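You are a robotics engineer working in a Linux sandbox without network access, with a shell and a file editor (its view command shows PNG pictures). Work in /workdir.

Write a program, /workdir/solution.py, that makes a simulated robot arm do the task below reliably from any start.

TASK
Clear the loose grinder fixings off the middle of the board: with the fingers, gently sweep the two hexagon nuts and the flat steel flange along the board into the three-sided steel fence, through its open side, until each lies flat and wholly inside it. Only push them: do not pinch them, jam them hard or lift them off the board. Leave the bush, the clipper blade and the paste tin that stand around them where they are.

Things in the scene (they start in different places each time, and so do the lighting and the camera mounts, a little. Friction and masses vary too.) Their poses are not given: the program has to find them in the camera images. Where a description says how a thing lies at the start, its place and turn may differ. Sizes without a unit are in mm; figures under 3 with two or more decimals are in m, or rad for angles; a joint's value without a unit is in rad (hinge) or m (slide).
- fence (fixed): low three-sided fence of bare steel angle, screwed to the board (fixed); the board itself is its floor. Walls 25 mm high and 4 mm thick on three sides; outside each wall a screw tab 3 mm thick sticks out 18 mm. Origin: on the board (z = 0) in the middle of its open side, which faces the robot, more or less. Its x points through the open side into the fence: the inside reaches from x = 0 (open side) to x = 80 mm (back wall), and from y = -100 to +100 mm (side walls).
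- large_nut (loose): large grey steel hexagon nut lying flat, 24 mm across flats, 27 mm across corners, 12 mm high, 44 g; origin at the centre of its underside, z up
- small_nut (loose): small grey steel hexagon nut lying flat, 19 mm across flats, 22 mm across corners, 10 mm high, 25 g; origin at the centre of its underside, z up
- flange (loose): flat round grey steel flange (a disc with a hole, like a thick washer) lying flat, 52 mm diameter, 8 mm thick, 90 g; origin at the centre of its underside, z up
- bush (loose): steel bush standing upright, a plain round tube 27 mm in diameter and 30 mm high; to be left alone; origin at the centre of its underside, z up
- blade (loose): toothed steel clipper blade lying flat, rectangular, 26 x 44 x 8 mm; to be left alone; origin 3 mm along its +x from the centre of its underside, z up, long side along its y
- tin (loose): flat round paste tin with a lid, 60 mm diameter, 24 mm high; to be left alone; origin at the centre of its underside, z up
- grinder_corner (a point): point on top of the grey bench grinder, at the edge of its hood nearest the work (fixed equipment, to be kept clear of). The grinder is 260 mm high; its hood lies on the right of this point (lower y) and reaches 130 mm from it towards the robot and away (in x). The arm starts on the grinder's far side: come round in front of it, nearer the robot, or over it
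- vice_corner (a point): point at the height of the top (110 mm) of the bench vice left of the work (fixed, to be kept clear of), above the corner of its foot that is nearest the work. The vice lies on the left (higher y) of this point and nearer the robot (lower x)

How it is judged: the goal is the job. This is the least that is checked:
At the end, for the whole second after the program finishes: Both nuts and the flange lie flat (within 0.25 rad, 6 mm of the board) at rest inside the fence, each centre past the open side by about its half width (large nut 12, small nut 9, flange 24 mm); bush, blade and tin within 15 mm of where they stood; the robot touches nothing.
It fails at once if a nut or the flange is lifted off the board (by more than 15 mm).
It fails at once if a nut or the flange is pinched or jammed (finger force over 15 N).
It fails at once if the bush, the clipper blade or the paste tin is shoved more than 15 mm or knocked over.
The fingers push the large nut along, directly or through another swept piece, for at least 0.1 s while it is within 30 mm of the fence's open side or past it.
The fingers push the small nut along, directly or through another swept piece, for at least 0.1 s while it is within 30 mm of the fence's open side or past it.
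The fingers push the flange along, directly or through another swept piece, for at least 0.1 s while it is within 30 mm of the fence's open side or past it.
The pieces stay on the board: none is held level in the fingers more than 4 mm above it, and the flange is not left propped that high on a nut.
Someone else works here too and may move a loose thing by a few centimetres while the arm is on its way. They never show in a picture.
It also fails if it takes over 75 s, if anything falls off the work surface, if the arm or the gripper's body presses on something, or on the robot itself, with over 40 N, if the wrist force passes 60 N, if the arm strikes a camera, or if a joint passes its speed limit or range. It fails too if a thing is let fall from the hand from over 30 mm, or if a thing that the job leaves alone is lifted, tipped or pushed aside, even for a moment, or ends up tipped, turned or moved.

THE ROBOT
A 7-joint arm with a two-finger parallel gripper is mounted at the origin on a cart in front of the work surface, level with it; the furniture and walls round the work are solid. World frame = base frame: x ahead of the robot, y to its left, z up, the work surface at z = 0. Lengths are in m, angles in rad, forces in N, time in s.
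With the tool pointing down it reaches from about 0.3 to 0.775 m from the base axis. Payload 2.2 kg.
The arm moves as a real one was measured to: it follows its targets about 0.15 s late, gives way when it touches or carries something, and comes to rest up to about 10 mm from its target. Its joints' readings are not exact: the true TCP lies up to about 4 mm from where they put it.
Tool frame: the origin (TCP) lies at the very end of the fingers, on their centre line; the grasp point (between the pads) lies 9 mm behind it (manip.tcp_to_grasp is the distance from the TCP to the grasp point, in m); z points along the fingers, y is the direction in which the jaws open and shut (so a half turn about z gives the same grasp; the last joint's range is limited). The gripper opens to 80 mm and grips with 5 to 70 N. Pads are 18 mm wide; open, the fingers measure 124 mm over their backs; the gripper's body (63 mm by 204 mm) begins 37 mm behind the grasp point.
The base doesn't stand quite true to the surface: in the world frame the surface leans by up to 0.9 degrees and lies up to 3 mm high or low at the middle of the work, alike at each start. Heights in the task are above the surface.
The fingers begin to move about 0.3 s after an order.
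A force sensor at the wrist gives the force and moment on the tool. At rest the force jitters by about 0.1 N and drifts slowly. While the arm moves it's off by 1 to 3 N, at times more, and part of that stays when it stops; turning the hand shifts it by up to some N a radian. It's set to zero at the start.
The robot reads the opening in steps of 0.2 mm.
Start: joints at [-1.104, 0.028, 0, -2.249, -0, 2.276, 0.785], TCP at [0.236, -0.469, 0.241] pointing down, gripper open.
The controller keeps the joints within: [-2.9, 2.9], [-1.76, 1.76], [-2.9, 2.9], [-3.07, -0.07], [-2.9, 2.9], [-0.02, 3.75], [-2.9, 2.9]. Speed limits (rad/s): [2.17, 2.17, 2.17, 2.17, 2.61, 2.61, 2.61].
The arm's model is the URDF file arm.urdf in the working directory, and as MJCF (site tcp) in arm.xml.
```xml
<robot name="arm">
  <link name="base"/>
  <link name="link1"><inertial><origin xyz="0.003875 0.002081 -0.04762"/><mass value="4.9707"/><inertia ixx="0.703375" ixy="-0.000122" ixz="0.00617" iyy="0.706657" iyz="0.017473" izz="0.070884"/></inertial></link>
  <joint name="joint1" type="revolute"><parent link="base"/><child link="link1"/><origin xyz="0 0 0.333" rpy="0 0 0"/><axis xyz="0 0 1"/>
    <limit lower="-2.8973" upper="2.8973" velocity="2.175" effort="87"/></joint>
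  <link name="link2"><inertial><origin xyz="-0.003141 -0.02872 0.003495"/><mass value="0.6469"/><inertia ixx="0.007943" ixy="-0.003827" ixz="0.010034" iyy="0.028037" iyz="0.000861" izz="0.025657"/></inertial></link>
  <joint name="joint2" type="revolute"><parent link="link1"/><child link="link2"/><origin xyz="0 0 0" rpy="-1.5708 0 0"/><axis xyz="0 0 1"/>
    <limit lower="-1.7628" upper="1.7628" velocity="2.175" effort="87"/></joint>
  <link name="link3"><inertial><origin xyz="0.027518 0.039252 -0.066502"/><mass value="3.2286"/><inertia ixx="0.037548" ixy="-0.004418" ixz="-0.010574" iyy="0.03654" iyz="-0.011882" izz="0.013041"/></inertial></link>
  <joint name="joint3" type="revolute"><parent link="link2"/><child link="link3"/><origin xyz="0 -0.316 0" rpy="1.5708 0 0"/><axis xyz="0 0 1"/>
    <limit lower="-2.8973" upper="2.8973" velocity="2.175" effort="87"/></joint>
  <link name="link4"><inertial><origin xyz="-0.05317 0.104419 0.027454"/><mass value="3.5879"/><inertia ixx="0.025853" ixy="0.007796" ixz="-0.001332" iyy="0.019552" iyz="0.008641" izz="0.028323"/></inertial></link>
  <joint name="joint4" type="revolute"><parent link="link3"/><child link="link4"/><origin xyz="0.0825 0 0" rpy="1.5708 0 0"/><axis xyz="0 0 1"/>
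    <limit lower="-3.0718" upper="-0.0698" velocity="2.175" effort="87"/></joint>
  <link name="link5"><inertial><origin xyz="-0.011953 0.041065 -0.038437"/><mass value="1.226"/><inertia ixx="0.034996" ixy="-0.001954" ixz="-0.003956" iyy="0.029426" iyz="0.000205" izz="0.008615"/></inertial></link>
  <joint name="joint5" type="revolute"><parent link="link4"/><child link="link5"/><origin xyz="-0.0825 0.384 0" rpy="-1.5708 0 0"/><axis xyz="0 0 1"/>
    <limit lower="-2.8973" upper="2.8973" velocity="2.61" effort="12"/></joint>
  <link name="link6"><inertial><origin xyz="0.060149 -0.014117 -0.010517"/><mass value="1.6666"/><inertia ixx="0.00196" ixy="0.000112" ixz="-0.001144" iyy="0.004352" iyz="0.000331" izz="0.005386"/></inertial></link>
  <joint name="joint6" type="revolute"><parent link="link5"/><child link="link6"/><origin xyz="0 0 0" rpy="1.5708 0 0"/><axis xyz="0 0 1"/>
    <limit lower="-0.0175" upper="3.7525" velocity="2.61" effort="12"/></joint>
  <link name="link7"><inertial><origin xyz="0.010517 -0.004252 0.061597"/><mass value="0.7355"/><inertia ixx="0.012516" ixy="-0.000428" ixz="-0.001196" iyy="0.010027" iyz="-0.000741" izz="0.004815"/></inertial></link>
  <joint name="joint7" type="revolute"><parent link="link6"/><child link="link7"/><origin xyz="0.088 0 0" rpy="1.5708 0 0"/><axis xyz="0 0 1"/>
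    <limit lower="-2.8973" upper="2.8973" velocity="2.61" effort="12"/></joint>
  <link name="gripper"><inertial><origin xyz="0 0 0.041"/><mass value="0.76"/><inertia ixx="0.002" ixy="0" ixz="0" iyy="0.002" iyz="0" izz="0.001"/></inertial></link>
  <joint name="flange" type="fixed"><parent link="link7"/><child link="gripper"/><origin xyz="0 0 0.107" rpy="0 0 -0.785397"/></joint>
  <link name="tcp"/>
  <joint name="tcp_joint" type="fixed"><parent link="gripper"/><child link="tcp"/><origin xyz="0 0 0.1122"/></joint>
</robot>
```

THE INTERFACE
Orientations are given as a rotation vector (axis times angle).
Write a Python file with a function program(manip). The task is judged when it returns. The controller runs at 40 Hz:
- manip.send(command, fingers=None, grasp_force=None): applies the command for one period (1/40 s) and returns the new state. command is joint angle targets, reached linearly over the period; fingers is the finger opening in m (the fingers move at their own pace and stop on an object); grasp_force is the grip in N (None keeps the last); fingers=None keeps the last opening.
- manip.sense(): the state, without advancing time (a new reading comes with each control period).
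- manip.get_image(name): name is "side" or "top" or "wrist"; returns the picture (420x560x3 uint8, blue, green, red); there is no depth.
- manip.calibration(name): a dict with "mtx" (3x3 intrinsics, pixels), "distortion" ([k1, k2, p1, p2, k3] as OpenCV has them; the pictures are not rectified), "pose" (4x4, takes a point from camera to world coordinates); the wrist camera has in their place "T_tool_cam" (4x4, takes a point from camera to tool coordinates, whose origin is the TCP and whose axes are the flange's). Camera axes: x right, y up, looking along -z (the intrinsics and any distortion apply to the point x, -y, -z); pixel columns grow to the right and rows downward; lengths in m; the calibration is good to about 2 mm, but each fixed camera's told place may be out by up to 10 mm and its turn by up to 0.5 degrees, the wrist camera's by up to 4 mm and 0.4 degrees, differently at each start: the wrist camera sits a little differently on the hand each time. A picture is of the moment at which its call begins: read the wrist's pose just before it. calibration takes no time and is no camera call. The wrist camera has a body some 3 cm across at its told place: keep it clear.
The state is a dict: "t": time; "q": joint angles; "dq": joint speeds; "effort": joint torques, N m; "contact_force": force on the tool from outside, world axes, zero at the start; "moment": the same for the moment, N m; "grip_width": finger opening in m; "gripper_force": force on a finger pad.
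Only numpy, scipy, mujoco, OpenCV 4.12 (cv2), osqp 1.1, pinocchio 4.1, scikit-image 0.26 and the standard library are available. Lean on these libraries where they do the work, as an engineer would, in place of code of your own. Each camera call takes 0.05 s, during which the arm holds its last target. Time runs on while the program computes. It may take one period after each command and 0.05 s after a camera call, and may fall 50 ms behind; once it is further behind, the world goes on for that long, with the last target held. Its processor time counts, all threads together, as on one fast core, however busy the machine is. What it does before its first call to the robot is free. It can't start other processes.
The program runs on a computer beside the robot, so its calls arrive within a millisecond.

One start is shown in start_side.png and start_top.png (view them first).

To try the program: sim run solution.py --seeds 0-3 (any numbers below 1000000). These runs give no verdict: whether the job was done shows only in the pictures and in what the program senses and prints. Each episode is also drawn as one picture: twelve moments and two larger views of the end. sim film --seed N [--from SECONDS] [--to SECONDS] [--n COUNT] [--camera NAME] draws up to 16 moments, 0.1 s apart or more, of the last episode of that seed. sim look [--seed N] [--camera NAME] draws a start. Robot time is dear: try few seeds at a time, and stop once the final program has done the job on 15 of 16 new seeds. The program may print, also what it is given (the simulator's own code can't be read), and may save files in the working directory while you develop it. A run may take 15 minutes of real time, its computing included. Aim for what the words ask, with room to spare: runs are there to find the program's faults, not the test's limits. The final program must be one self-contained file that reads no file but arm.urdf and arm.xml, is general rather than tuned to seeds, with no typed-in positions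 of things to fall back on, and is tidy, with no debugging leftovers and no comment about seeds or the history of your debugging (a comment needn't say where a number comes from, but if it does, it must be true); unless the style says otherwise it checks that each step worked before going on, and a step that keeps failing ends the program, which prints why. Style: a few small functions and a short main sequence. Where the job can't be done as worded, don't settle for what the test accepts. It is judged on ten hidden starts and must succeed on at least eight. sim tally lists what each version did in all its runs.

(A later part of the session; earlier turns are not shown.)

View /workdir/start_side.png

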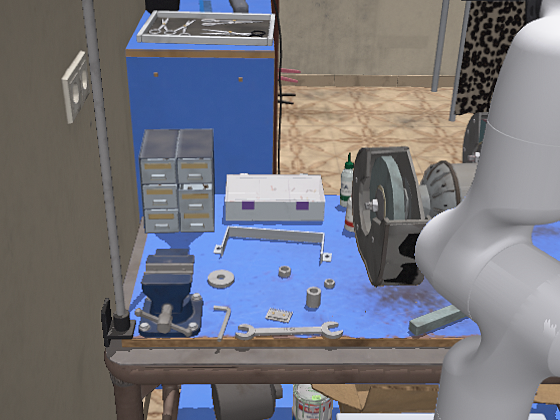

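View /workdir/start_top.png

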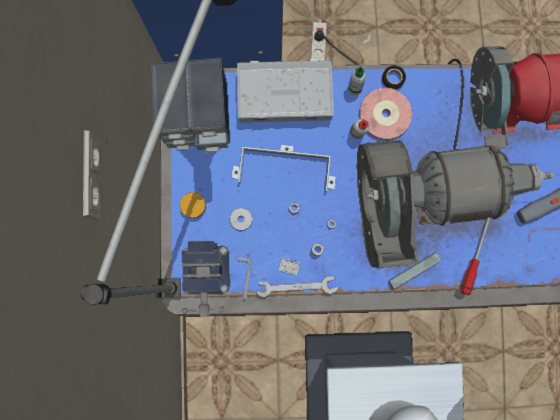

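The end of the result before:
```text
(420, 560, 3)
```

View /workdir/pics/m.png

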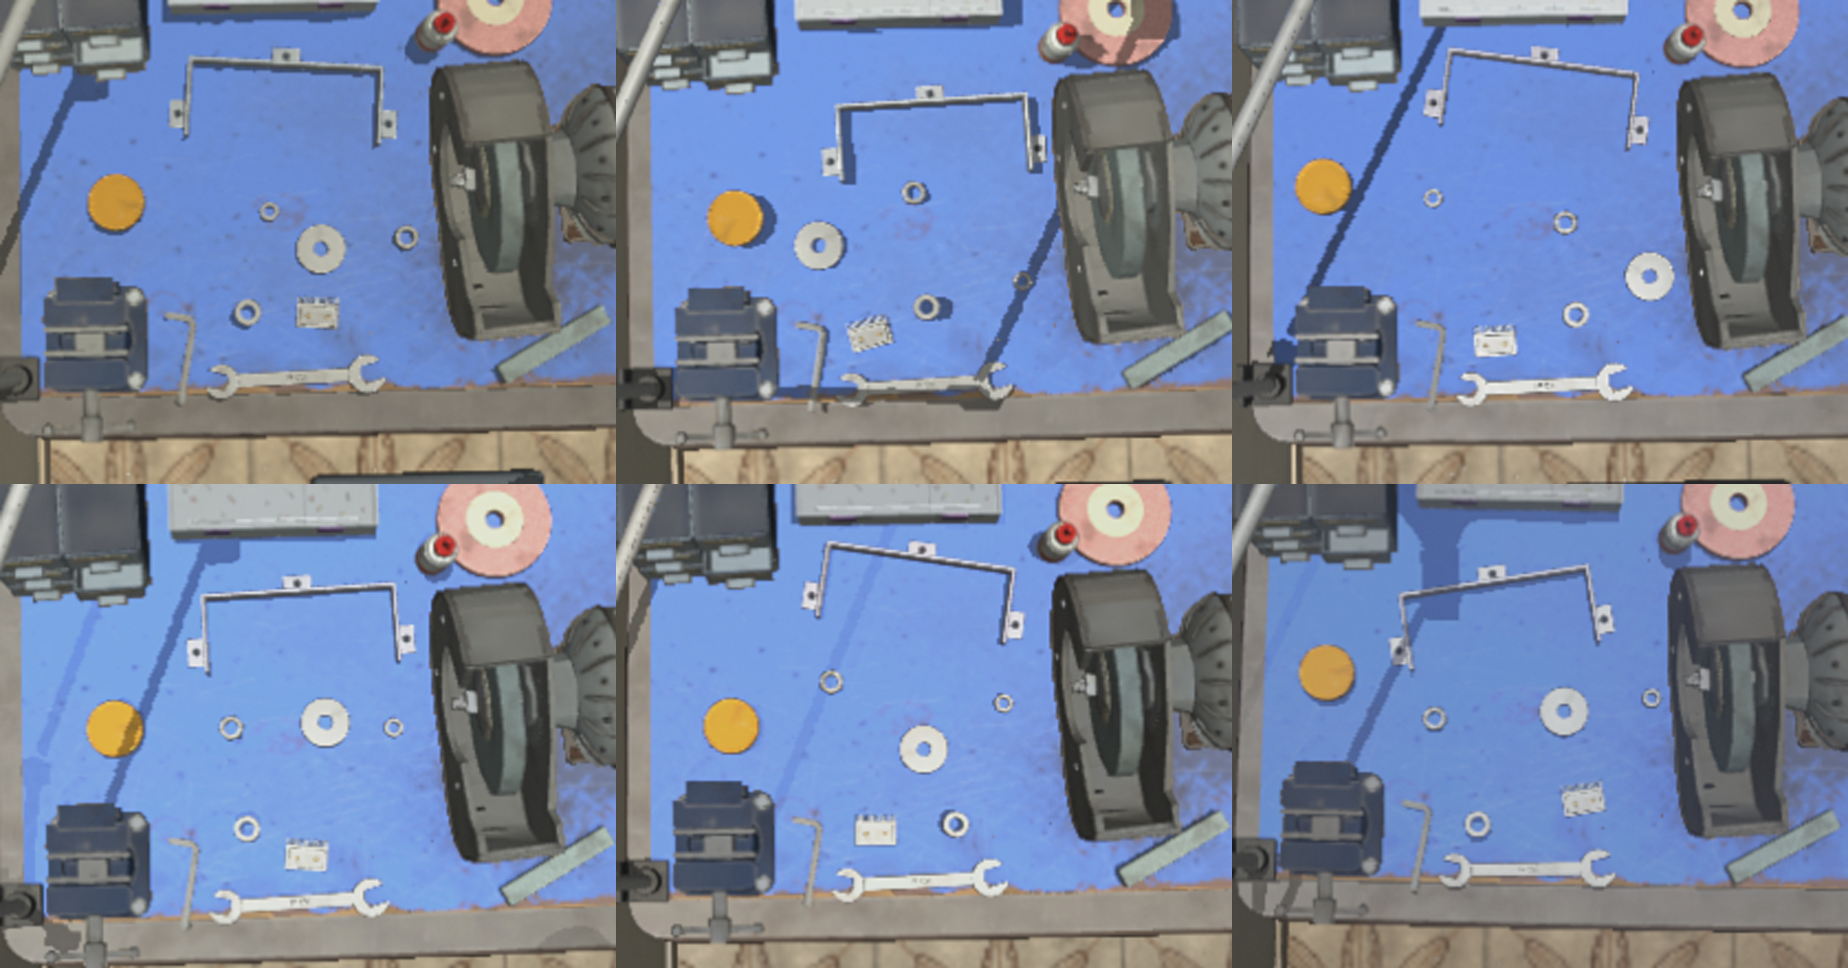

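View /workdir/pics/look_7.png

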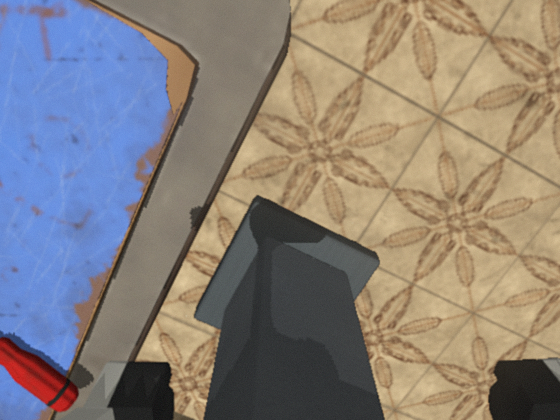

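```bash
cd /workdir; mkdir -p d; cat > p0.py <<'E'
import pickle,glob,numpy as np
def program(manip):
    np.set_printoptions(precision=4,suppress=True)
    d={n:(manip.get_image(n),manip.calibration(n)) for n in('top','side','wrist')}
    k=int(d['top'][0].sum())
    pickle.dump(d,open(f'/workdir/d/start_{k}.pkl','wb'))
    print(k)
    for n in d: print(n,d[n][1])
    print(manip.sense(),manip.tcp_to_grasp)
E
time sim run p0.py --seeds 1-3; ls d; sim tally
```

```text
seed 1: ran (1.45 s)
  peaks (forces smoothed over 0.04 s; joint_speed as a share of its limit): {'wrist_N': 0.06, 'joint_speed': 0.0}
  printed:
    85025694
    top {'mtx': array([[630.4866,   0.    , 267.7877],
           [  0.    , 630.4866, 206.4769],
           [  0.    ,   0.    ,   1.    ]]), 'distortion': array([-0.1706,  0.    ,  0.    ,  0.    ,  0.    ]), 'pose': array([[-0.0192,  0.9965, -0.0809,  0.3662],
           [-0.9998, -0.0185,  0.0092,  0.2853],
           [ 0.0077,  0.081 ,  0.9967,  1.4653],
           [ 0.    ,  0.    ,  0.    ,  1.    ]])}
    side {'mtx': array([[729.8588,   0.    , 274.2909],
           [  0.    , 729.8588, 208.0126],
           [  0.    ,   0.    ,   1.    ]]), 'distortion': array([0.0523, 0.    , 0.    , 0.    , 0.    ]), 'pose': array([[-0.0525,  0.4932, -0.8683, -0.6645],
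           [-0.9986, -0.0274,  0.0448,  0.3026],
           [-0.0017,  0.8695,  0.4939,  0.8023],
           [ 0.    ,  0.    ,  0.    ,  1.    ]])}
    wrist {'mtx': array([[462.8833,   0.    , 276.8542],
           [  0.    , 462.8833, 213.4397],
           [  0.    ,   0.    ,   1.    ]]), 'distortion': array([-0.0517,  0.    ,  0.    ,  0.    ,  0.    ]), 'T_tool_cam': array([[-0.0005,  0.9321,  0.3622,  0.079 ],
           [ 1.    ,  0.0005,  0.0002, -0.0165],
           [ 0.    ,  0.3622, -0.9321, -0.0922],
           [ 0.    ,  0.    ,  0.    ,  1.    ]])}
    {'t': 0.15, 'q': array([-1.1041,  0.0266,  0.0001, -2.2514, -0.    ,  2.2763,  0.7854]), 'dq': array([ 0.0003, -0.0016, -0.0005, -0.0003,  0.0007, -0.    ,  0.0003]), 'effort': array([ -0.1352, -29.4951,  -0.1322,  21.2832,   0.4626,   2.4178,
             0.0463]), 'contact_force': array([0.02  , 0.0294, 0.0103]), 'moment': array([-0.0024, -0.0008, -0.0065]), 'gripper_force': 0.0, 'grip_width': 0.080408} 0.0088
seed 2: ran (1.45 s)
  peaks (forces smoothed over 0.04 s; joint_speed as a share of its limit): {'wrist_N': 0.06, 'joint_speed': 0.0}
  printed:
    86505680
    top {'mtx': array([[630.4866,   0.    , 267.7877],
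           [  0.    , 630.4866, 206.4769],
           [  0.    ,   0.    ,   1.    ]]), 'distortion': array([-0.1706,  0.    ,  0.    ,  0.    ,  0.    ]), 'pose': array([[-0.0299,  0.9941, -0.1039,  0.3557],
           [-0.9996, -0.0299,  0.0014,  0.276 ],
           [-0.0017,  0.1039,  0.9946,  1.4986],
           [ 0.    ,  0.    ,  0.    ,  1.    ]])}
    side {'mtx': array([[729.8588,   0.    , 274.2909],
           [  0.    , 729.8588, 208.0126],
           [  0.    ,   0.    ,   1.    ]]), 'distortion': array([0.0523, 0.    , 0.    , 0.    , 0.    ]), 'pose': array([[-0.02  ,  0.4659, -0.8846, -0.6583],
           [-0.9996, -0.026 ,  0.0089,  0.3   ],
           [-0.0189,  0.8845,  0.4662,  0.7981],
           [ 0.    ,  0.    ,  0.    ,  1.    ]])}
    wrist {'mtx': array([[462.8833,   0.    , 276.8542],
           [  0.    , 462.8833, 213.4397],
           [  0.    ,   0.    ,   1.    ]]), 'distortion': array([-0.0517,  0.    ,  0.    ,  0.    ,  0.    ]), 'T_tool_cam': array([[-0.0005,  0.9321,  0.3622,  0.079 ],
           [ 1.    ,  0.0005,  0.0002, -0.0165],
           [ 0.    ,  0.3622, -0.9321, -0.0922],
           [ 0.    ,  0.    ,  0.    ,  1.    ]])}
    {'t': 0.15, 'q': array([-1.1041,  0.0266,  0.0001, -2.2514,  0.    ,  2.2762,  0.7854]), 'dq': array([-0.0014,  0.0007,  0.0004,  0.0002, -0.0009, -0.0002, -0.0016]), 'effort': array([ -0.1404, -29.4937,  -0.1173,  21.2782,   0.4423,   2.4074,
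             0.0191]), 'contact_force': array([-0.0441,  0.0101,  0.0033]), 'moment': array([ 0.0067, -0.0029, -0.0074]), 'gripper_force': 0.0, 'grip_width': 0.080408} 0.0088
seed 3: ran (1.45 s)
  peaks (forces smoothed over 0.04 s; joint_speed as a share of its limit): {'wrist_N': 0.06, 'joint_speed': 0.0}
  printed:
    84520937
    top {'mtx': array([[630.4866,   0.    , 267.7877],
           [  0.    , 630.4866, 206.4769],
           [  0.    ,   0.    ,   1.    ]]), 'distortion': array([-0.1706,  0.    ,  0.    ,  0.    ,  0.    ]), 'pose': array([[-0.0123,  0.996 , -0.0884,  0.3705],
           [-0.9999, -0.012 ,  0.0049,  0.2758],
           [ 0.0038,  0.0885,  0.9961,  1.4928],
           [ 0.    ,  0.    ,  0.    ,  1.    ]])}
    side {'mtx': array([[729.8588,   0.    , 274.2909],
           [  0.    , 729.8588, 208.0126],
           [  0.    ,   0.    ,   1.    ]]), 'distortion': array([0.0523, 0.    , 0.    , 0.    , 0.    ]), 'pose': array([[ 0.002 ,  0.4749, -0.88  , -0.6826],
           [-0.9993,  0.034 ,  0.016 ,  0.2993],
           [ 0.0375,  0.8794,  0.4746,  0.7953],
           [ 0.    ,  0.    ,  0.    ,  1.    ]])}
    wrist {'mtx': array([[462.8833,   0.    , 276.8542],
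           [  0.    , 462.8833, 213.4397],
           [  0.    ,   0.    ,   1.    ]]), 'distortion': array([-0.0517,  0.    ,  0.    ,  0.    ,  0.    ]), 'T_tool_cam': array([[-0.0005,  0.9321,  0.3622,  0.079 ],
           [ 1.    ,  0.0005,  0.0002, -0.0165],
           [ 0.    ,  0.3622, -0.9321, -0.0922],
           [ 0.    ,  0.    ,  0.    ,  1.    ]])}
    {'t': 0.15, 'q': array([-1.1041,  0.0266,  0.0001, -2.2514, -0.    ,  2.2762,  0.7854]), 'dq': array([-0.0007, -0.0004,  0.0003,  0.0003,  0.0009,  0.0002,  0.0005]), 'effort': array([ -0.1398, -29.5064,  -0.1156,  21.2848,   0.475 ,   2.3626,
            -0.0017]), 'contact_force': array([-0.0094, -0.0097, -0.0239]), 'moment': array([-0.0022,  0.0037, -0.0042]), 'gripper_force': 0.0, 'grip_width': 0.080408} 0.0088
3 run
start_84520937.pkl
start_85025694.pkl
start_86505680.pkl
version 1, p0.py: 3 runs, on seeds 1-3; peak wrist force 0 N, highest fall 0 mm, largest shift of a thing to be left alone 0 mm
The program as it stands hasn't run.

real	0m2.032s
user	0m0.016s
sys	0m0.004s
```

```bash
cd /workdir; cat > o.py <<'E'
import pickle,glob,numpy as np,cv2
def proj(P,c,pose):
    p=(P-pose[:3,3])@pose[:3,:3]*[1,-1,-1]; u=p[...,:2]/p[...,2:]
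    u=u*(1+c['distortion'][0]*(u**2).sum(-1,keepdims=True)); return u*np.diag(c['mtx'])[:2]+c['mtx'][:2,2]
def ortho(im,c,pose,z):
    X,Y=np.meshgrid(np.arange(0.85,0.2,-.001),np.arange(0.6,-0.2,-.001),indexing='ij')
    uv=proj(np.stack([X,Y,0*X+z],-1),c,pose).astype('f4')
    o=cv2.remap(im,uv,None,cv2.INTER_CUBIC)
    for x in np.arange(.3,.85,.1):
        r=int(round((.85-x)*1000)); cv2.line(o,(0,r),(800,r),(0,255,255),1); cv2.putText(o,f'{x:.1f}',(0,r),0,.5,(0,0,255))
    for y in np.arange(-.1,.6,.1):
        r=int(round((.6-y)*1000)); cv2.line(o,(r,0),(r,800),(0,255,255),1); cv2.putText(o,f'{y:.1f}',(r,12),0,.5,(0,0,255))
    return o
if __name__=='__main__':
    R=[]
    for f in sorted(glob.glob('d/start*'))[:2]:
        im,c=pickle.load(open(f,'rb'))['top']
        R.append(np.hstack([ortho(im,c,c['pose'],z) for z in(0,.26)]))
    cv2.imwrite('pics/m.png',np.vstack(R))
    im=pickle.load(open(f,'rb'))['side'][0]
    cv2.imwrite('pics/m2.png',cv2.resize(im[120:370,110:480],None,fx=4,fy=4,interpolation=cv2.INTER_CUBIC))
E
python o.py
```

View /workdir/pics/m.png

View /workdir/pics/m2.png

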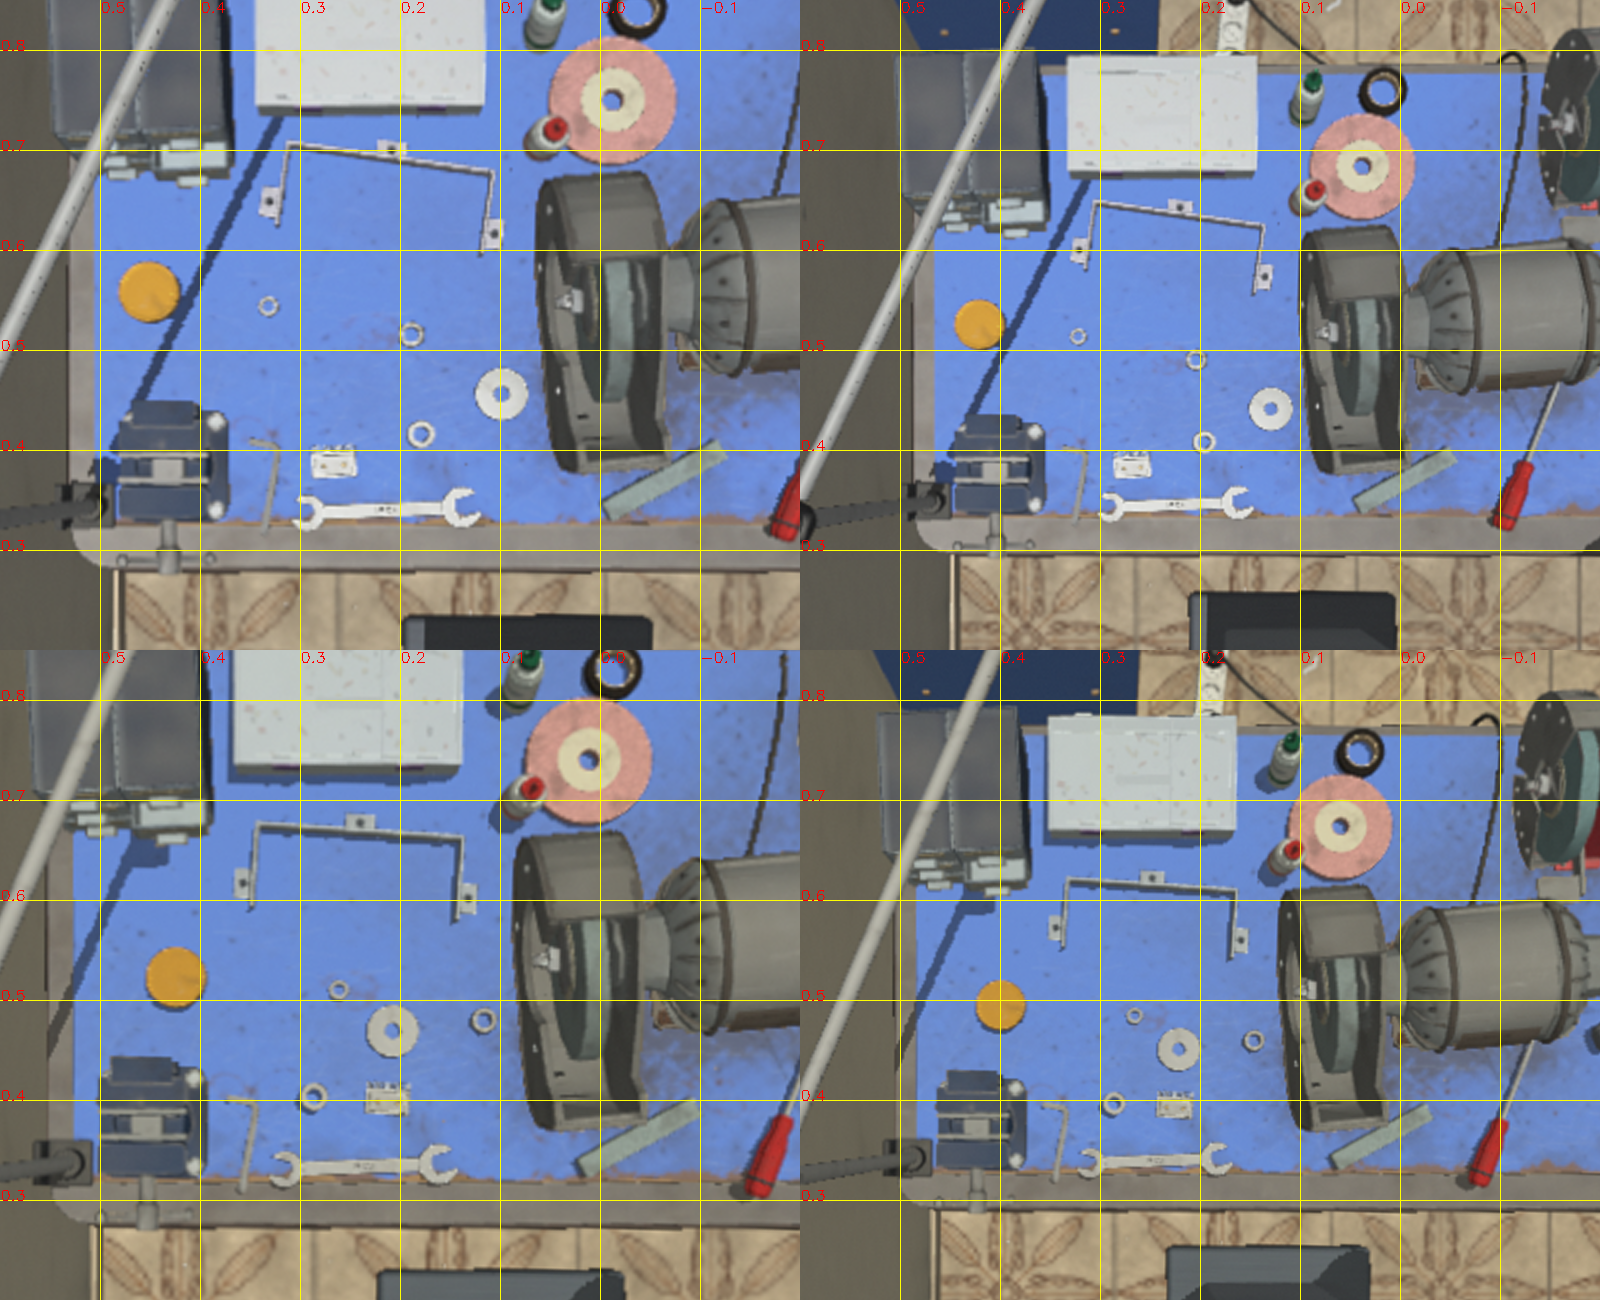

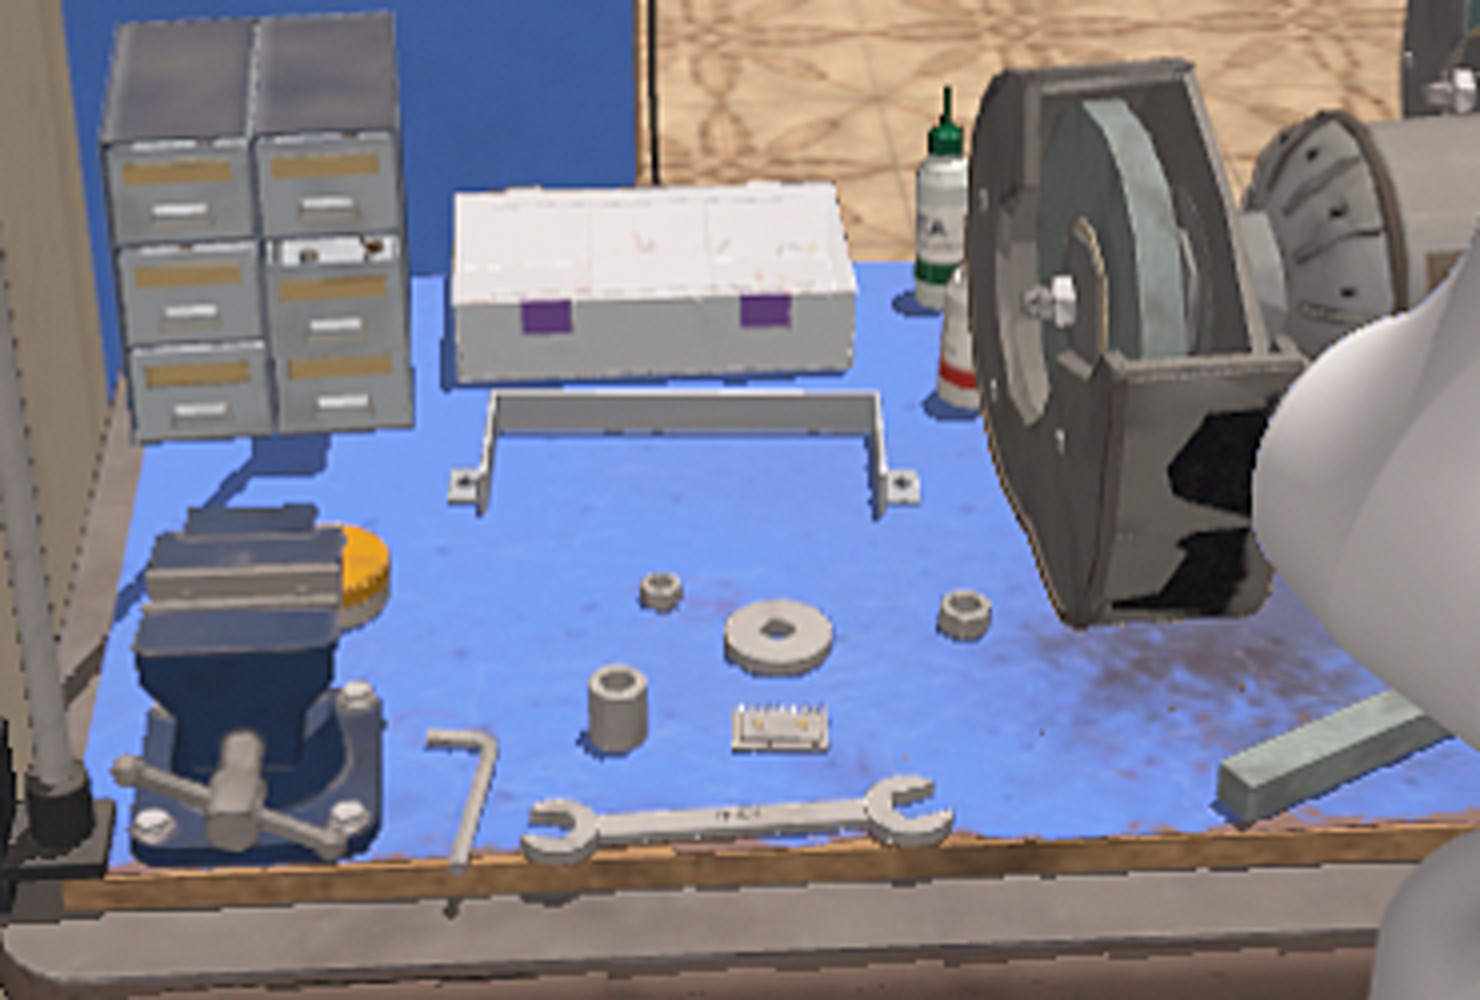

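```bash
cd /workdir; cat > p1.py <<'E'
import pickle,numpy as np,mujoco
from scipy.spatial.transform import Rotation as Rot
M=mujoco.MjModel.from_xml_path('arm.xml');D=mujoco.MjData(M)
def fk(q):
    D.qpos[:]=q;mujoco.mj_kinematics(M,D);return D.site_xpos[0].copy(),D.site_xmat[0].reshape(3,3).copy()
def ik(p,R,q):
    q=q.copy();J=np.zeros((6,7))
    for i in range(4):
        a,A=fk(q);mujoco.mj_comPos(M,D);mujoco.mj_jacSite(M,D,J[:3],J[3:],0)
        e=np.r_[p-a,Rot.from_matrix(R@A.T).as_rotvec()]
        Ji=J.T@np.linalg.inv(J@J.T+1e-5*np.eye(6));n=np.zeros(7);n[2]=-.05*q[2]
        q+=Ji@e+n-Ji@J@n
    return q
def ori(yaw,pitch=0): return Rot.from_euler('ZYX',[yaw,pitch,np.pi]).as_matrix()
def program(manip):
    np.set_printoptions(precision=4,suppress=True)
    out={'cal':{n:manip.calibration(n) for n in('top','side','wrist')},'shots':[],'log':[]}
    S={'q':manip.sense()['q'].copy(),'f':.08}
    def step(p,R):
        S['q']=ik(p,R,S['q']);s=manip.send(S['q'],S['f'],10)
        out['log'].append(np.r_[s['t'],p,fk(s['q'])[0],s['contact_force'],S['q'],s['q']]);return s
    def move(p,R,T):
        a,A=fk(S['q']);w=Rot.from_matrix(R@A.T).as_rotvec();n=int(T*40)
        for i in range(1,n+1):
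            u=i/n;u=u*u*(3-2*u);step(a+u*(np.array(p)-a),Rot.from_rotvec(w*u).as_matrix()@A)
    def hold(T): move(*fk(S['q']),T)
    def shot():
        s=manip.sense();out['shots'].append((fk(s['q']),s['grip_width'],{n:manip.get_image(n) for n in('wrist','top','side')}))
        print(s['t'],fk(s['q'])[0]-fk(S['q'])[0],s['q']-S['q'],s['contact_force'])
    shot()
    move([.25,-.35,.40],ori(-.9),1);move([.4,0,.42],ori(0),1.3);move([.49,.23,.32],ori(0,-.37),1.2);hold(.6);shot()
    S['f']=0;hold(1.5);shot()
    move([.5,.25,.15],ori(np.pi/2,.6),2.2);hold(.6);shot()
    move([.5,.22,.06],ori(np.pi/2,.6),1.2);hold(.6);shot()
    S['f']=.012
    move([.56,.24,.06],ori(0),2.2);hold(.6);shot()
    move([.56,.24,.02],ori(0),.8);hold(.4)
    f0=manip.sense()['contact_force'][2];p,R=fk(S['q'])
    while p[2]>-.02:
        p[2]-=.015/40;s=step(p,R)
        if s['contact_force'][2]-f0>5:break
    print('touch',p,fk(s['q'])[0]);shot()
    move([.56,.24,.05],ori(0),.8);move([.45,.24,.05],ori(0),1.5);hold(.5);shot();move([.6,.24,.05],ori(0),3);hold(.5);shot()
    pickle.dump(out,open('/workdir/d/p1.pkl','wb'))
E
sim run p1.py --seeds 3; python -c "
import pickle,cv2,numpy as np
o=pickle.load(open('d/p1.pkl','rb'));I=[s[2]['wrist'] for s in o['shots'][1:]]+[o['shots'][4][2]['side']]
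cv2.imwrite('pics/m.png',np.vstack([np.hstack(I[i:i+3]) for i in(0,3,6)]))
np.set_printoptions(precision=1,suppress=True,linewidth=200)
L=np.array(o['log'])
for r in L[L[:,0]>12.5][::4]: print('%.2f'%r[0],r[1:4]*1e3,(r[4:7]-r[1:4])*1e3,r[7:10],(r[17:]-r[10:17])*1e3)
"
```

View /workdir/pics/m.png

```text
seed 3: ran (24.87 s)
  peaks (forces smoothed over 0.04 s; joint_speed as a share of its limit): {'wrist_N': 7.13, 'joint_speed': 0.43}; upsets: ['large_nut was moved 25 mm at 6.7 s']
  printed:
    0.0 [0. 0. 0.] [0. 0. 0. 0. 0. 0. 0.] [0. 0. 0.]
    4.25 [-0.0047 -0.0026 -0.0025] [-0.0308 -0.0068  0.0298 -0.0067  0.0286 -0.0164 -0.0297] [-0.4685  0.1545 -0.1894]
    5.9 [-0.0047 -0.0027 -0.0025] [-0.0222 -0.0068  0.021  -0.0069  0.0267 -0.016  -0.0284] [-0.5942  0.1322 -0.1588]
    8.85 [-0.0036  0.0012 -0.0021] [-0.0227 -0.0178  0.0181 -0.0285  0.0151  0.0367  0.0167] [-0.6887 -0.391  -0.2208]
    10.8 [-0.0041 -0.0007  0.0017] [ 0.0094 -0.0039 -0.0085 -0.0002  0.0257 -0.0156 -0.0192] [-0.7521 -0.335  -0.0718]
    13.75 [ 0.0008 -0.0009 -0.0043] [ 0.0094  0.0169 -0.0095  0.0226 -0.0114 -0.0279 -0.0078] [-0.5142 -0.0579 -0.0646]
    touch [ 0.56    0.24   -0.0059] [0.5531 0.2356 0.    ]
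    16.825 [-0.0069 -0.0044  0.0059] [ 0.0112 -0.0249 -0.0115 -0.0209 -0.0094 -0.025  -0.0077] [-4.2352 -1.6001  8.89  ]
    19.775 [ 0.0008 -0.0019 -0.0043] [-0.0114  0.0151  0.0066  0.0183 -0.0085 -0.0265 -0.0119] [-0.1382 -0.1965 -0.2106]
    23.425 [-0.0036 -0.001   0.0018] [ 0.0048 -0.0173 -0.0031 -0.0311 -0.0096  0.0286  0.0219] [-0.2409  0.0286 -0.2314]
seed 3 drawn, picture: /workdir/pics/film_4_3.png
1 run
12.53 [548.2 236.1  60. ] [-6.4 -4.8  2.6] [-0.6 -0.9  0.7] [  11.3    5.3    1.2   29.2  -73.4  -94.3 -132.1]
12.62 [551.4 237.1  60. ] [-5.8 -4.4  1.1] [-0.5 -0.6 -0.2] [   8.7    8.8    1.1   33.   -67.7  -94.  -123.8]
12.72 [554.1 238.   60. ] [-5.  -3.7 -0.4] [0.1 1.2 0.1] [   6.5   11.8    1.    35.1  -61.1  -90.5 -113. ]
12.82 [556.5 238.8  60. ] [-4.  -3.  -1.5] [-0.7 -0.3 -0.7] [  4.8  13.9   0.7  35.8 -53.8 -84.1 -99.9]
12.93 [558.2 239.4  60. ] [-3.  -2.3 -2.5] [ 0.4  0.4 -0.9] [  3.6  15.5   0.2  34.8 -45.6 -74.9 -84.2]
13.03 [559.4 239.8  60. ] [-2.  -1.7 -3.3] [-0.  -0.   0.2] [  3.3  16.4  -0.8  32.3 -36.6 -63.1 -66. ]
13.12 [560. 240.  60.] [-0.9 -1.2 -3.8] [-0.8 -0.5  0.2] [  3.9  16.8  -2.4  28.6 -26.9 -48.8 -45.1]
13.22 [560. 240.  60.] [ 0.1 -0.9 -4.2] [-0.8 -0.1 -0.1] [  4.9  16.8  -4.3  24.6 -18.4 -35.4 -25.4]
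13.32 [560. 240.  60.] [ 0.5 -0.8 -4.4] [-0.7 -0.1  0. ] [  6.1  16.8  -5.9  22.9 -15.  -29.8 -15. ]
13.43 [560. 240.  60.] [ 0.7 -0.8 -4.4] [-0.6 -0.1 -0.1] [  7.3  16.9  -7.1  22.6 -13.8 -28.3 -10.4]
13.53 [560. 240.  60.] [ 0.7 -0.8 -4.4] [-0.4 -0.1 -0.4] [  8.1  16.8  -8.   22.5 -12.8 -28.   -8.5]
13.62 [560. 240.  60.] [ 0.8 -0.8 -4.3] [-0.5 -0.1 -0.3] [  8.8  16.8  -8.8  22.5 -12.2 -27.9  -8. ]
13.72 [560. 240.  60.] [ 0.8 -0.9 -4.3] [-0.5  0.1 -0.3] [  9.2  16.9  -9.4  22.6 -11.5 -27.9  -7.8]
13.97 [560. 240.  59.] [ 0.8 -1.  -3.3] [-0.5  0.1 -0.2] [  9.6  14.7  -9.8  22.2 -11.1 -29.6  -7.6]
14.07 [560.  240.   55.1] [ 0.8 -1.   0.5] [-0.8  0.2  0. ] [ 10.    6.3 -10.2  20.1 -10.8 -36.   -7.8]
14.18 [560.  240.   49.1] [-0.1 -1.4  5.6] [-0.2  0.1 -0.1] [ 10.2  -6.8 -10.5  14.1 -10.5 -43.7  -7.9]
14.28 [560.  240.   41.9] [-2.  -2.3 10.7] [-0.4  0.3 -0. ] [ 10.5 -22.5 -10.8   3.4 -10.3 -49.5  -8. ]
14.38 [560.  240.   34.4] [-4.  -3.1 14.2] [-0.3  0.2  0.6] [ 10.6 -34.9 -10.9  -7.4 -10.1 -51.7  -8. ]
14.47 [560.  240.   27.7] [-5.2 -3.6 14.2] [-0.3  0.1  0.1] [ 10.7 -38.  -11.  -13.3 -10.  -49.2  -8.1]
14.57 [560.  240.   22.6] [-6.2 -4.1 11.1] [-0.4 -0.6 -0.1] [ 10.8 -33.9 -11.2 -16.7  -9.9 -41.3  -8. ]
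14.68 [560.  240.   20.1] [-7.1 -4.4  6.4] [-0.4 -0.6 -0.8] [ 10.9 -25.5 -11.2 -18.6  -9.8 -30.4  -8. ]
14.78 [560. 240.  20.] [-7.3 -4.6  2.2] [-0.6 -0.  -0.6] [ 10.9 -16.8 -11.3 -18.   -9.7 -20.9  -7.9]
14.88 [560. 240.  20.] [-6.8 -4.3  1.3] [-0.5 -0.2 -0.4] [ 11.  -14.  -11.3 -16.2  -9.6 -18.4  -7.8]
14.97 [560. 240.  20.] [-5.9 -4.   1.9] [-0.5  0.2 -0.2] [ 11.  -13.9 -11.4 -14.2  -9.6 -18.4  -7.8]
15.07 [560. 240.  20.] [-5.5 -3.8  2.2] [-0.5 -0.2 -0.2] [ 11.  -14.  -11.4 -13.4  -9.6 -18.4  -7.8]
15.18 [560.  240.   18.9] [-5.5 -3.8  3.4] [-0.5 -0.1 -0.2] [ 11.  -16.6 -11.5 -14.3  -9.6 -20.2  -7.8]
15.28 [560.  240.   17.4] [-5.5 -3.8  4.8] [-0.6 -0.1 -0.1] [ 11.1 -20.  -11.5 -15.4  -9.5 -22.5  -7.8]
15.38 [560.  240.   15.9] [-5.8 -3.9  5.8] [-0.2  0.1  0. ] [ 11.1 -22.4 -11.5 -16.5  -9.5 -24.8  -7.9]
15.47 [560.  240.   14.4] [-6.3 -4.2  5.9] [-0.3  0.1 -0.3] [ 11.1 -23.5 -11.5 -17.7  -9.4 -26.3  -7.9]
15.57 [560.  240.   12.9] [-6.7 -4.3  5.7] [-0.3 -0.1 -0.4] [ 11.2 -23.7 -11.5 -18.9  -9.4 -25.8  -7.9]
15.68 [560.  240.   11.4] [-6.9 -4.4  5.5] [ 0.   0.2 -0. ] [ 11.2 -23.9 -11.6 -19.8  -9.5 -25.   -7.8]
15.78 [560.  240.    9.9] [-6.9 -4.4  5.5] [ 0.   0.1 -0.3] [ 11.2 -24.1 -11.6 -20.2  -9.4 -24.7  -7.9]
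15.88 [560.  240.    8.4] [-6.9 -4.4  5.6] [-0.2 -0.1 -0.2] [ 11.2 -24.3 -11.5 -20.3  -9.4 -24.8  -7.8]
15.97 [560.  240.    6.9] [-6.9 -4.4  5.7] [-0.  -0.4 -0.1] [ 11.2 -24.5 -11.6 -20.4  -9.4 -24.8  -7.8]
16.07 [560.  240.    5.4] [-6.9 -4.4  5.7] [-0.9  0.  -0.7] [ 11.2 -24.5 -11.6 -20.5  -9.4 -24.9  -7.8]
16.18 [560.  240.    3.9] [-6.9 -4.4  5.7] [-0.3 -0.3 -0.3] [ 11.2 -24.5 -11.5 -20.6  -9.4 -24.8  -7.8]
16.27 [560.  240.    2.4] [-6.9 -4.4  5.7] [-0.3 -0.1  0.1] [ 11.2 -24.4 -11.6 -20.6  -9.4 -24.8  -7.7]
16.38 [560.  240.    0.9] [-6.9 -4.5  5.7] [-0.5 -0.3  0.1] [ 11.2 -24.5 -11.6 -20.6  -9.4 -24.9  -7.7]
16.48 [560.  240.   -0.6] [-6.9 -4.4  5.7] [-0.5 -0.1 -0.1] [ 11.2 -24.6 -11.5 -20.7  -9.3 -24.9  -7.7]
16.57 [560.  240.   -2.1] [-6.9 -4.4  5.8] [-0.4 -0.   0. ] [ 11.2 -24.6 -11.6 -20.8  -9.4 -24.9  -7.7]
16.68 [560.  240.   -3.6] [-6.9 -4.4  5.8] [-0.5 -0.1 -0. ] [ 11.2 -24.7 -11.6 -20.8  -9.4 -24.9  -7.7]
16.77 [560.  240.   -5.1] [-6.9 -4.4  5.8] [-0.4 -0.1 -0.3] [ 11.2 -24.7 -11.6 -20.9  -9.4 -25.   -7.6]
17.02 [560.  240.   -5.2] [-6.8 -4.4  5.3] [-4.  -1.5  5.6] [ 11.2 -23.4 -11.6 -20.3  -9.4 -24.   -7.6]
17.12 [560.  240.   -0.7] [-6.8 -4.4  0.8] [-4.1 -1.6  5.7] [ 11.2 -12.7 -11.6 -16.1  -9.4 -17.5  -7.6]
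17.23 [560.  240.    7.1] [-6.7 -4.3 -6.9] [-3.9 -1.5  3.2] [ 11.2   5.6 -11.6  -9.1  -9.3  -5.9  -7.6]
17.32 [560.  240.   16.9] [ -4.4  -3.3 -15. ] [-0.4 -0.5 -0.9] [ 11.2  28.  -11.6   3.4  -9.4   8.8  -7.6]
17.43 [560.  240.   27.3] [ -0.4  -1.6 -20.5] [-0.7 -0.3 -1.3] [ 11.1  46.4 -11.6  15.9  -9.4  25.1  -7.6]
17.52 [560. 240.  37.] [  3.9   0.2 -21.2] [-0.9 -0.1 -1. ] [ 11.1  53.5 -11.6  22.2  -9.4  40.1  -7.6]
17.62 [560.  240.   44.8] [  6.9   1.5 -18. ] [-0.7  0.1 -0.4] [ 11.   50.6 -11.6  25.8  -9.4  41.   -7.6]
17.73 [560.  240.   49.4] [  7.5   1.8 -12.4] [0.9 0.1 0.9] [ 11.   39.  -11.6  23.6  -9.4  32.4  -7.5]
17.82 [559.6 240.   50. ] [ 7.1  1.5 -5.7] [-0.9  1.  -0. ] [ 10.9  23.4 -11.6  18.5  -9.3  20.8  -7.8]
17.93 [556.9 240.   50. ] [ 8.4  0.8 -2.7] [-0.1  0.3  0.3] [  9.2  19.5 -11.7  22.2  -9.2  11.3  -9.7]
18.02 [551.9 240.   50. ] [11.2 -0.1 -3.7] [-0.1 -0.3  0.3] [  6.1  27.2 -11.9  34.8  -9.    2.5 -13. ]
18.12 [544.8 240.   50. ] [14.2 -0.8 -5.9] [-0.2 -0.6 -0.2] [  1.7  39.3 -10.8  51.6  -8.7  -9.5 -16.6]
18.23 [536.2 240.   50. ] [16.8 -0.8 -7.4] [ 0.6 -0.  -0.2] [ -3.8  49.3  -7.4  67.9  -8.3 -24.1 -19.5]
18.32 [526.5 240.   50. ] [18.6 -0.6 -7.5] [0.6 0.7 0.6] [-10.3  55.1  -2.8  80.8  -7.9 -40.2 -22.1]
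18.43 [515.9 240.   50. ] [19.5 -0.8 -7.1] [-0.8  0.3 -0.2] [-16.1  57.3   1.2  89.2  -7.5 -55.3 -24.5]
18.52 [505. 240.  50.] [20.  -0.7 -6.7] [1.2 0.4 0.4] [-19.1  57.8   3.3  92.5  -7.2 -62.1 -26. ]
18.62 [494.1 240.   50. ] [19.7 -0.5 -6.8] [-0.   0.3  0.2] [-20.2  57.5   4.2  91.7  -6.8 -63.4 -26.6]
18.73 [483.5 240.   50. ] [18.9 -0.3 -7.1] [-0.   0.5 -1. ] [-20.1  56.3   4.4  88.3  -6.6 -62.  -26.6]
18.82 [473.8 240.   50. ] [17.6 -0.3 -7.2] [-0.6 -0.3 -0. ] [-19.6  53.8   4.4  82.8  -6.3 -59.1 -26.2]
18.93 [465.2 240.   50. ] [15.8 -0.5 -7.1] [-0.1 -0.1  0.2] [-18.9  49.8   4.3  75.3  -6.2 -55.4 -25.3]
19.02 [458.1 240.   50. ] [13.4 -0.7 -6.7] [-0.4 -0.1 -0. ] [-17.7  44.3   4.4  65.8  -6.2 -50.9 -23.7]
19.12 [453.1 240.   50. ] [10.3 -1.  -6.4] [-0.4 -0.2 -0.6] [-15.8  37.7   4.5  54.4  -6.4 -45.4 -21.3]
19.23 [450.4 240.   50. ] [ 6.6 -1.2 -5.9] [-1.  -0.5 -0.3] [-13.5  30.    4.9  41.4  -6.7 -38.9 -18.1]
19.32 [450. 240.  50.] [ 2.7 -1.5 -5.3] [-0.5 -0.2 -0.2] [-11.   21.8   5.3  27.5  -7.2 -32.  -14.4]
19.43 [450. 240.  50.] [ 0.9 -1.8 -4.8] [-0.8 -0.2 -0.1] [-10.4  16.8   5.7  20.1  -7.6 -28.  -12.7]
19.52 [450. 240.  50.] [ 0.7 -1.9 -4.3] [-0.1 -0.2 -0.3] [-10.7  15.2   6.   18.3  -7.9 -26.8 -12.4]
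19.62 [450. 240.  50.] [ 0.8 -1.9 -4.3] [-0.1 -0.1 -0.3] [-11.1  15.1   6.3  18.3  -8.2 -26.5 -12.1]
19.73 [450. 240.  50.] [ 0.8 -1.9 -4.3] [-0.2  0.  -0.2] [-11.3  15.1   6.5  18.3  -8.4 -26.5 -12. ]
19.98 [450.1 240.   50. ] [ 0.7 -1.9 -4.3] [-0.2  0.1 -0.1] [-11.4  14.9   6.7  17.9  -8.6 -26.3 -11.7]
20.07 [451.1 240.   50. ] [-0.3 -1.9 -4.3] [-0.3  0.1 -0.3] [-10.8  13.4   6.9  15.   -8.8 -24.9 -10.7]
20.18 [453. 240.  50.] [-2.1 -1.9 -4.2] [-0.2 -0.1 -0.4] [ -9.4  10.3   7.2   9.3  -9.1 -21.8  -8.8]
20.27 [455.6 240.   50. ] [-4.6 -1.8 -4.2] [-0.4  0.  -0.3] [ -7.2   6.    7.4   1.   -9.4 -17.   -6.1]
20.38 [459.1 240.   50. ] [-7.5 -1.6 -3.9] [-0.8  0.  -0.5] [ -4.4   0.3   7.6  -9.   -9.7 -11.2  -2.8]
20.48 [463.3 240.   50. ] [-9.5 -1.4 -2.8] [-0.6 -0.1 -0.1] [ -1.   -6.6   6.4 -18.3 -10.   -5.1   1. ]
20.57 [468.1 240.   50. ] [-10.7  -1.4  -0.9] [-0.4 -0.3 -0.4] [  2.8 -14.5   3.9 -27.3 -10.2   2.    5.5]
20.68 [473.4 240.   50. ] [-11.9  -1.4   1.3] [-1.  -0.5 -0.2] [  6.6 -23.4   1.4 -37.3 -10.5  10.   10.3]
20.77 [479.3 240.   50. ] [-13.1  -1.5   3.4] [-1.1 -0.4 -0.5] [  8.9 -32.5   0.  -48.  -10.7  18.7  15.4]
20.88 [485.6 240.   50. ] [-14.   -1.4   4.5] [-0.6  0.5  0.5] [ 10.  -38.3  -0.5 -56.6 -10.9  28.3  20.7]
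20.98 [492.3 240.   50. ] [-14.4  -1.3   4.5] [-0.2  0.4 -0.4] [ 10.6 -40.2  -0.7 -62.7 -11.1  38.3  26.2]
21.07 [499.2 240.   50. ] [-14.9  -1.3   4. ] [-0.8  0.2 -0.3] [ 11.  -40.4  -0.8 -66.4 -11.3  44.6  29.9]
21.18 [506.4 240.   50. ] [-15.1  -1.3   3.7] [ 0.3  0.3 -0.2] [ 11.2 -40.5  -1.  -68.5 -11.4  47.6  31.4]
21.27 [513.8 240.   50. ] [-15.3  -1.3   3.7] [-0.3  0.2 -0.2] [ 11.1 -41.3  -1.1 -70.3 -11.5  48.9  31.9]
21.38 [521.3 240.   50. ] [-15.4  -1.4   3.9] [-1.   0.1 -0.1] [ 11.  -42.5  -1.2 -72.  -11.5  49.7  32. ]
21.48 [528.7 240.   50. ] [-15.6  -1.4   4. ] [-0.   0.9  0.4] [ 10.8 -43.5  -1.1 -73.6 -11.6  50.3  31.9]
21.57 [536.2 240.   50. ] [-15.7  -1.5   4. ] [-0.9  0.3  0.1] [ 10.6 -44.2  -1.2 -75.  -11.6  51.   31.6]
21.68 [543.6 240.   50. ] [-15.6  -1.6   4. ] [-0.8 -0.   0.3] [ 10.3 -44.6  -1.2 -75.9 -11.6  51.5  31.3]
21.77 [550.8 240.   50. ] [-15.4  -1.6   3.9] [-0.2  0.7 -0.2] [ 10.  -44.6  -1.3 -76.2 -11.6  51.8  30.9]
21.88 [557.7 240.   50. ] [-15.1  -1.6   3.8] [0.2 0.1 0.1] [  9.7 -44.4  -1.4 -76.2 -11.5  51.9  30.4]
21.98 [564.4 240.   50. ] [-14.8  -1.7   3.8] [-0.6  0.3 -0.4] [  9.3 -44.   -1.5 -75.7 -11.4  51.6  29.9]
22.07 [570.7 240.   50. ] [-14.2  -1.7   3.7] [-0.2  0.3 -0.5] [  9.  -43.3  -1.5 -74.7 -11.3  51.1  29.3]
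22.18 [576.6 240.   50. ] [-13.7  -1.7   3.6] [-0.5 -0.3 -0. ] [  8.6 -42.3  -1.6 -73.1 -11.2  50.3  28.7]
22.27 [581.9 240.   50. ] [-12.9  -1.7   3.5] [-0.8  0.2  0.1] [  8.1 -40.9  -1.7 -71.  -11.1  49.2  28. ]
22.38 [586.7 240.   50. ] [-12.1  -1.7   3.4] [-0.7  0.7 -0.2] [  7.7 -39.2  -1.9 -68.1 -10.9  47.8  27.3]
22.48 [590.9 240.   50. ] [-11.1  -1.6   3.2] [-1.   0.1  0.4] [  7.3 -37.   -2.  -64.6 -10.8  46.   26.6]
22.57 [594.4 240.   50. ] [-10.   -1.5   3. ] [-0.7 -0.2  0.1] [  6.8 -34.5  -2.1 -60.3 -10.7  43.9  25.8]
22.68 [597. 240.  50.] [-8.8 -1.5  2.8] [-0.6 -0.5  0.1] [  6.3 -31.6  -2.3 -55.3 -10.5  41.3  25. ]
22.77 [598.9 240.   50. ] [-7.5 -1.4  2.6] [ 0.   0.4 -0.2] [  5.8 -28.2  -2.4 -49.5 -10.3  38.4  24.2]
22.88 [599.9 240.   50. ] [-6.  -1.3  2.4] [-0.3  0.1 -0.5] [  5.2 -24.4  -2.6 -43.  -10.2  35.2  23.2]
22.98 [600. 240.  50.] [-4.5 -1.2  2.2] [-0.2  0.2 -0.1] [  4.7 -20.5  -2.8 -36.2 -10.   31.8  22.5]
23.07 [600. 240.  50.] [-3.8 -1.   1.9] [-0.2  0.2 -0.3] [  4.6 -18.2  -2.9 -32.5  -9.9  29.9  22.1]
23.18 [600. 240.  50.] [-3.6 -1.   1.8] [-0.4 -0.  -0.2] [  4.7 -17.4  -3.  -31.3  -9.8  29.1  22. ]
23.27 [600. 240.  50.] [-3.6 -1.   1.8] [-0.2  0.1 -0.2] [  4.8 -17.3  -3.1 -31.1  -9.7  28.8  21.9]
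23.38 [600. 240.  50.] [-3.6 -1.   1.8] [-0.2  0.1 -0.1] [  4.8 -17.3  -3.1 -31.1  -9.6  28.7  21.9]
```

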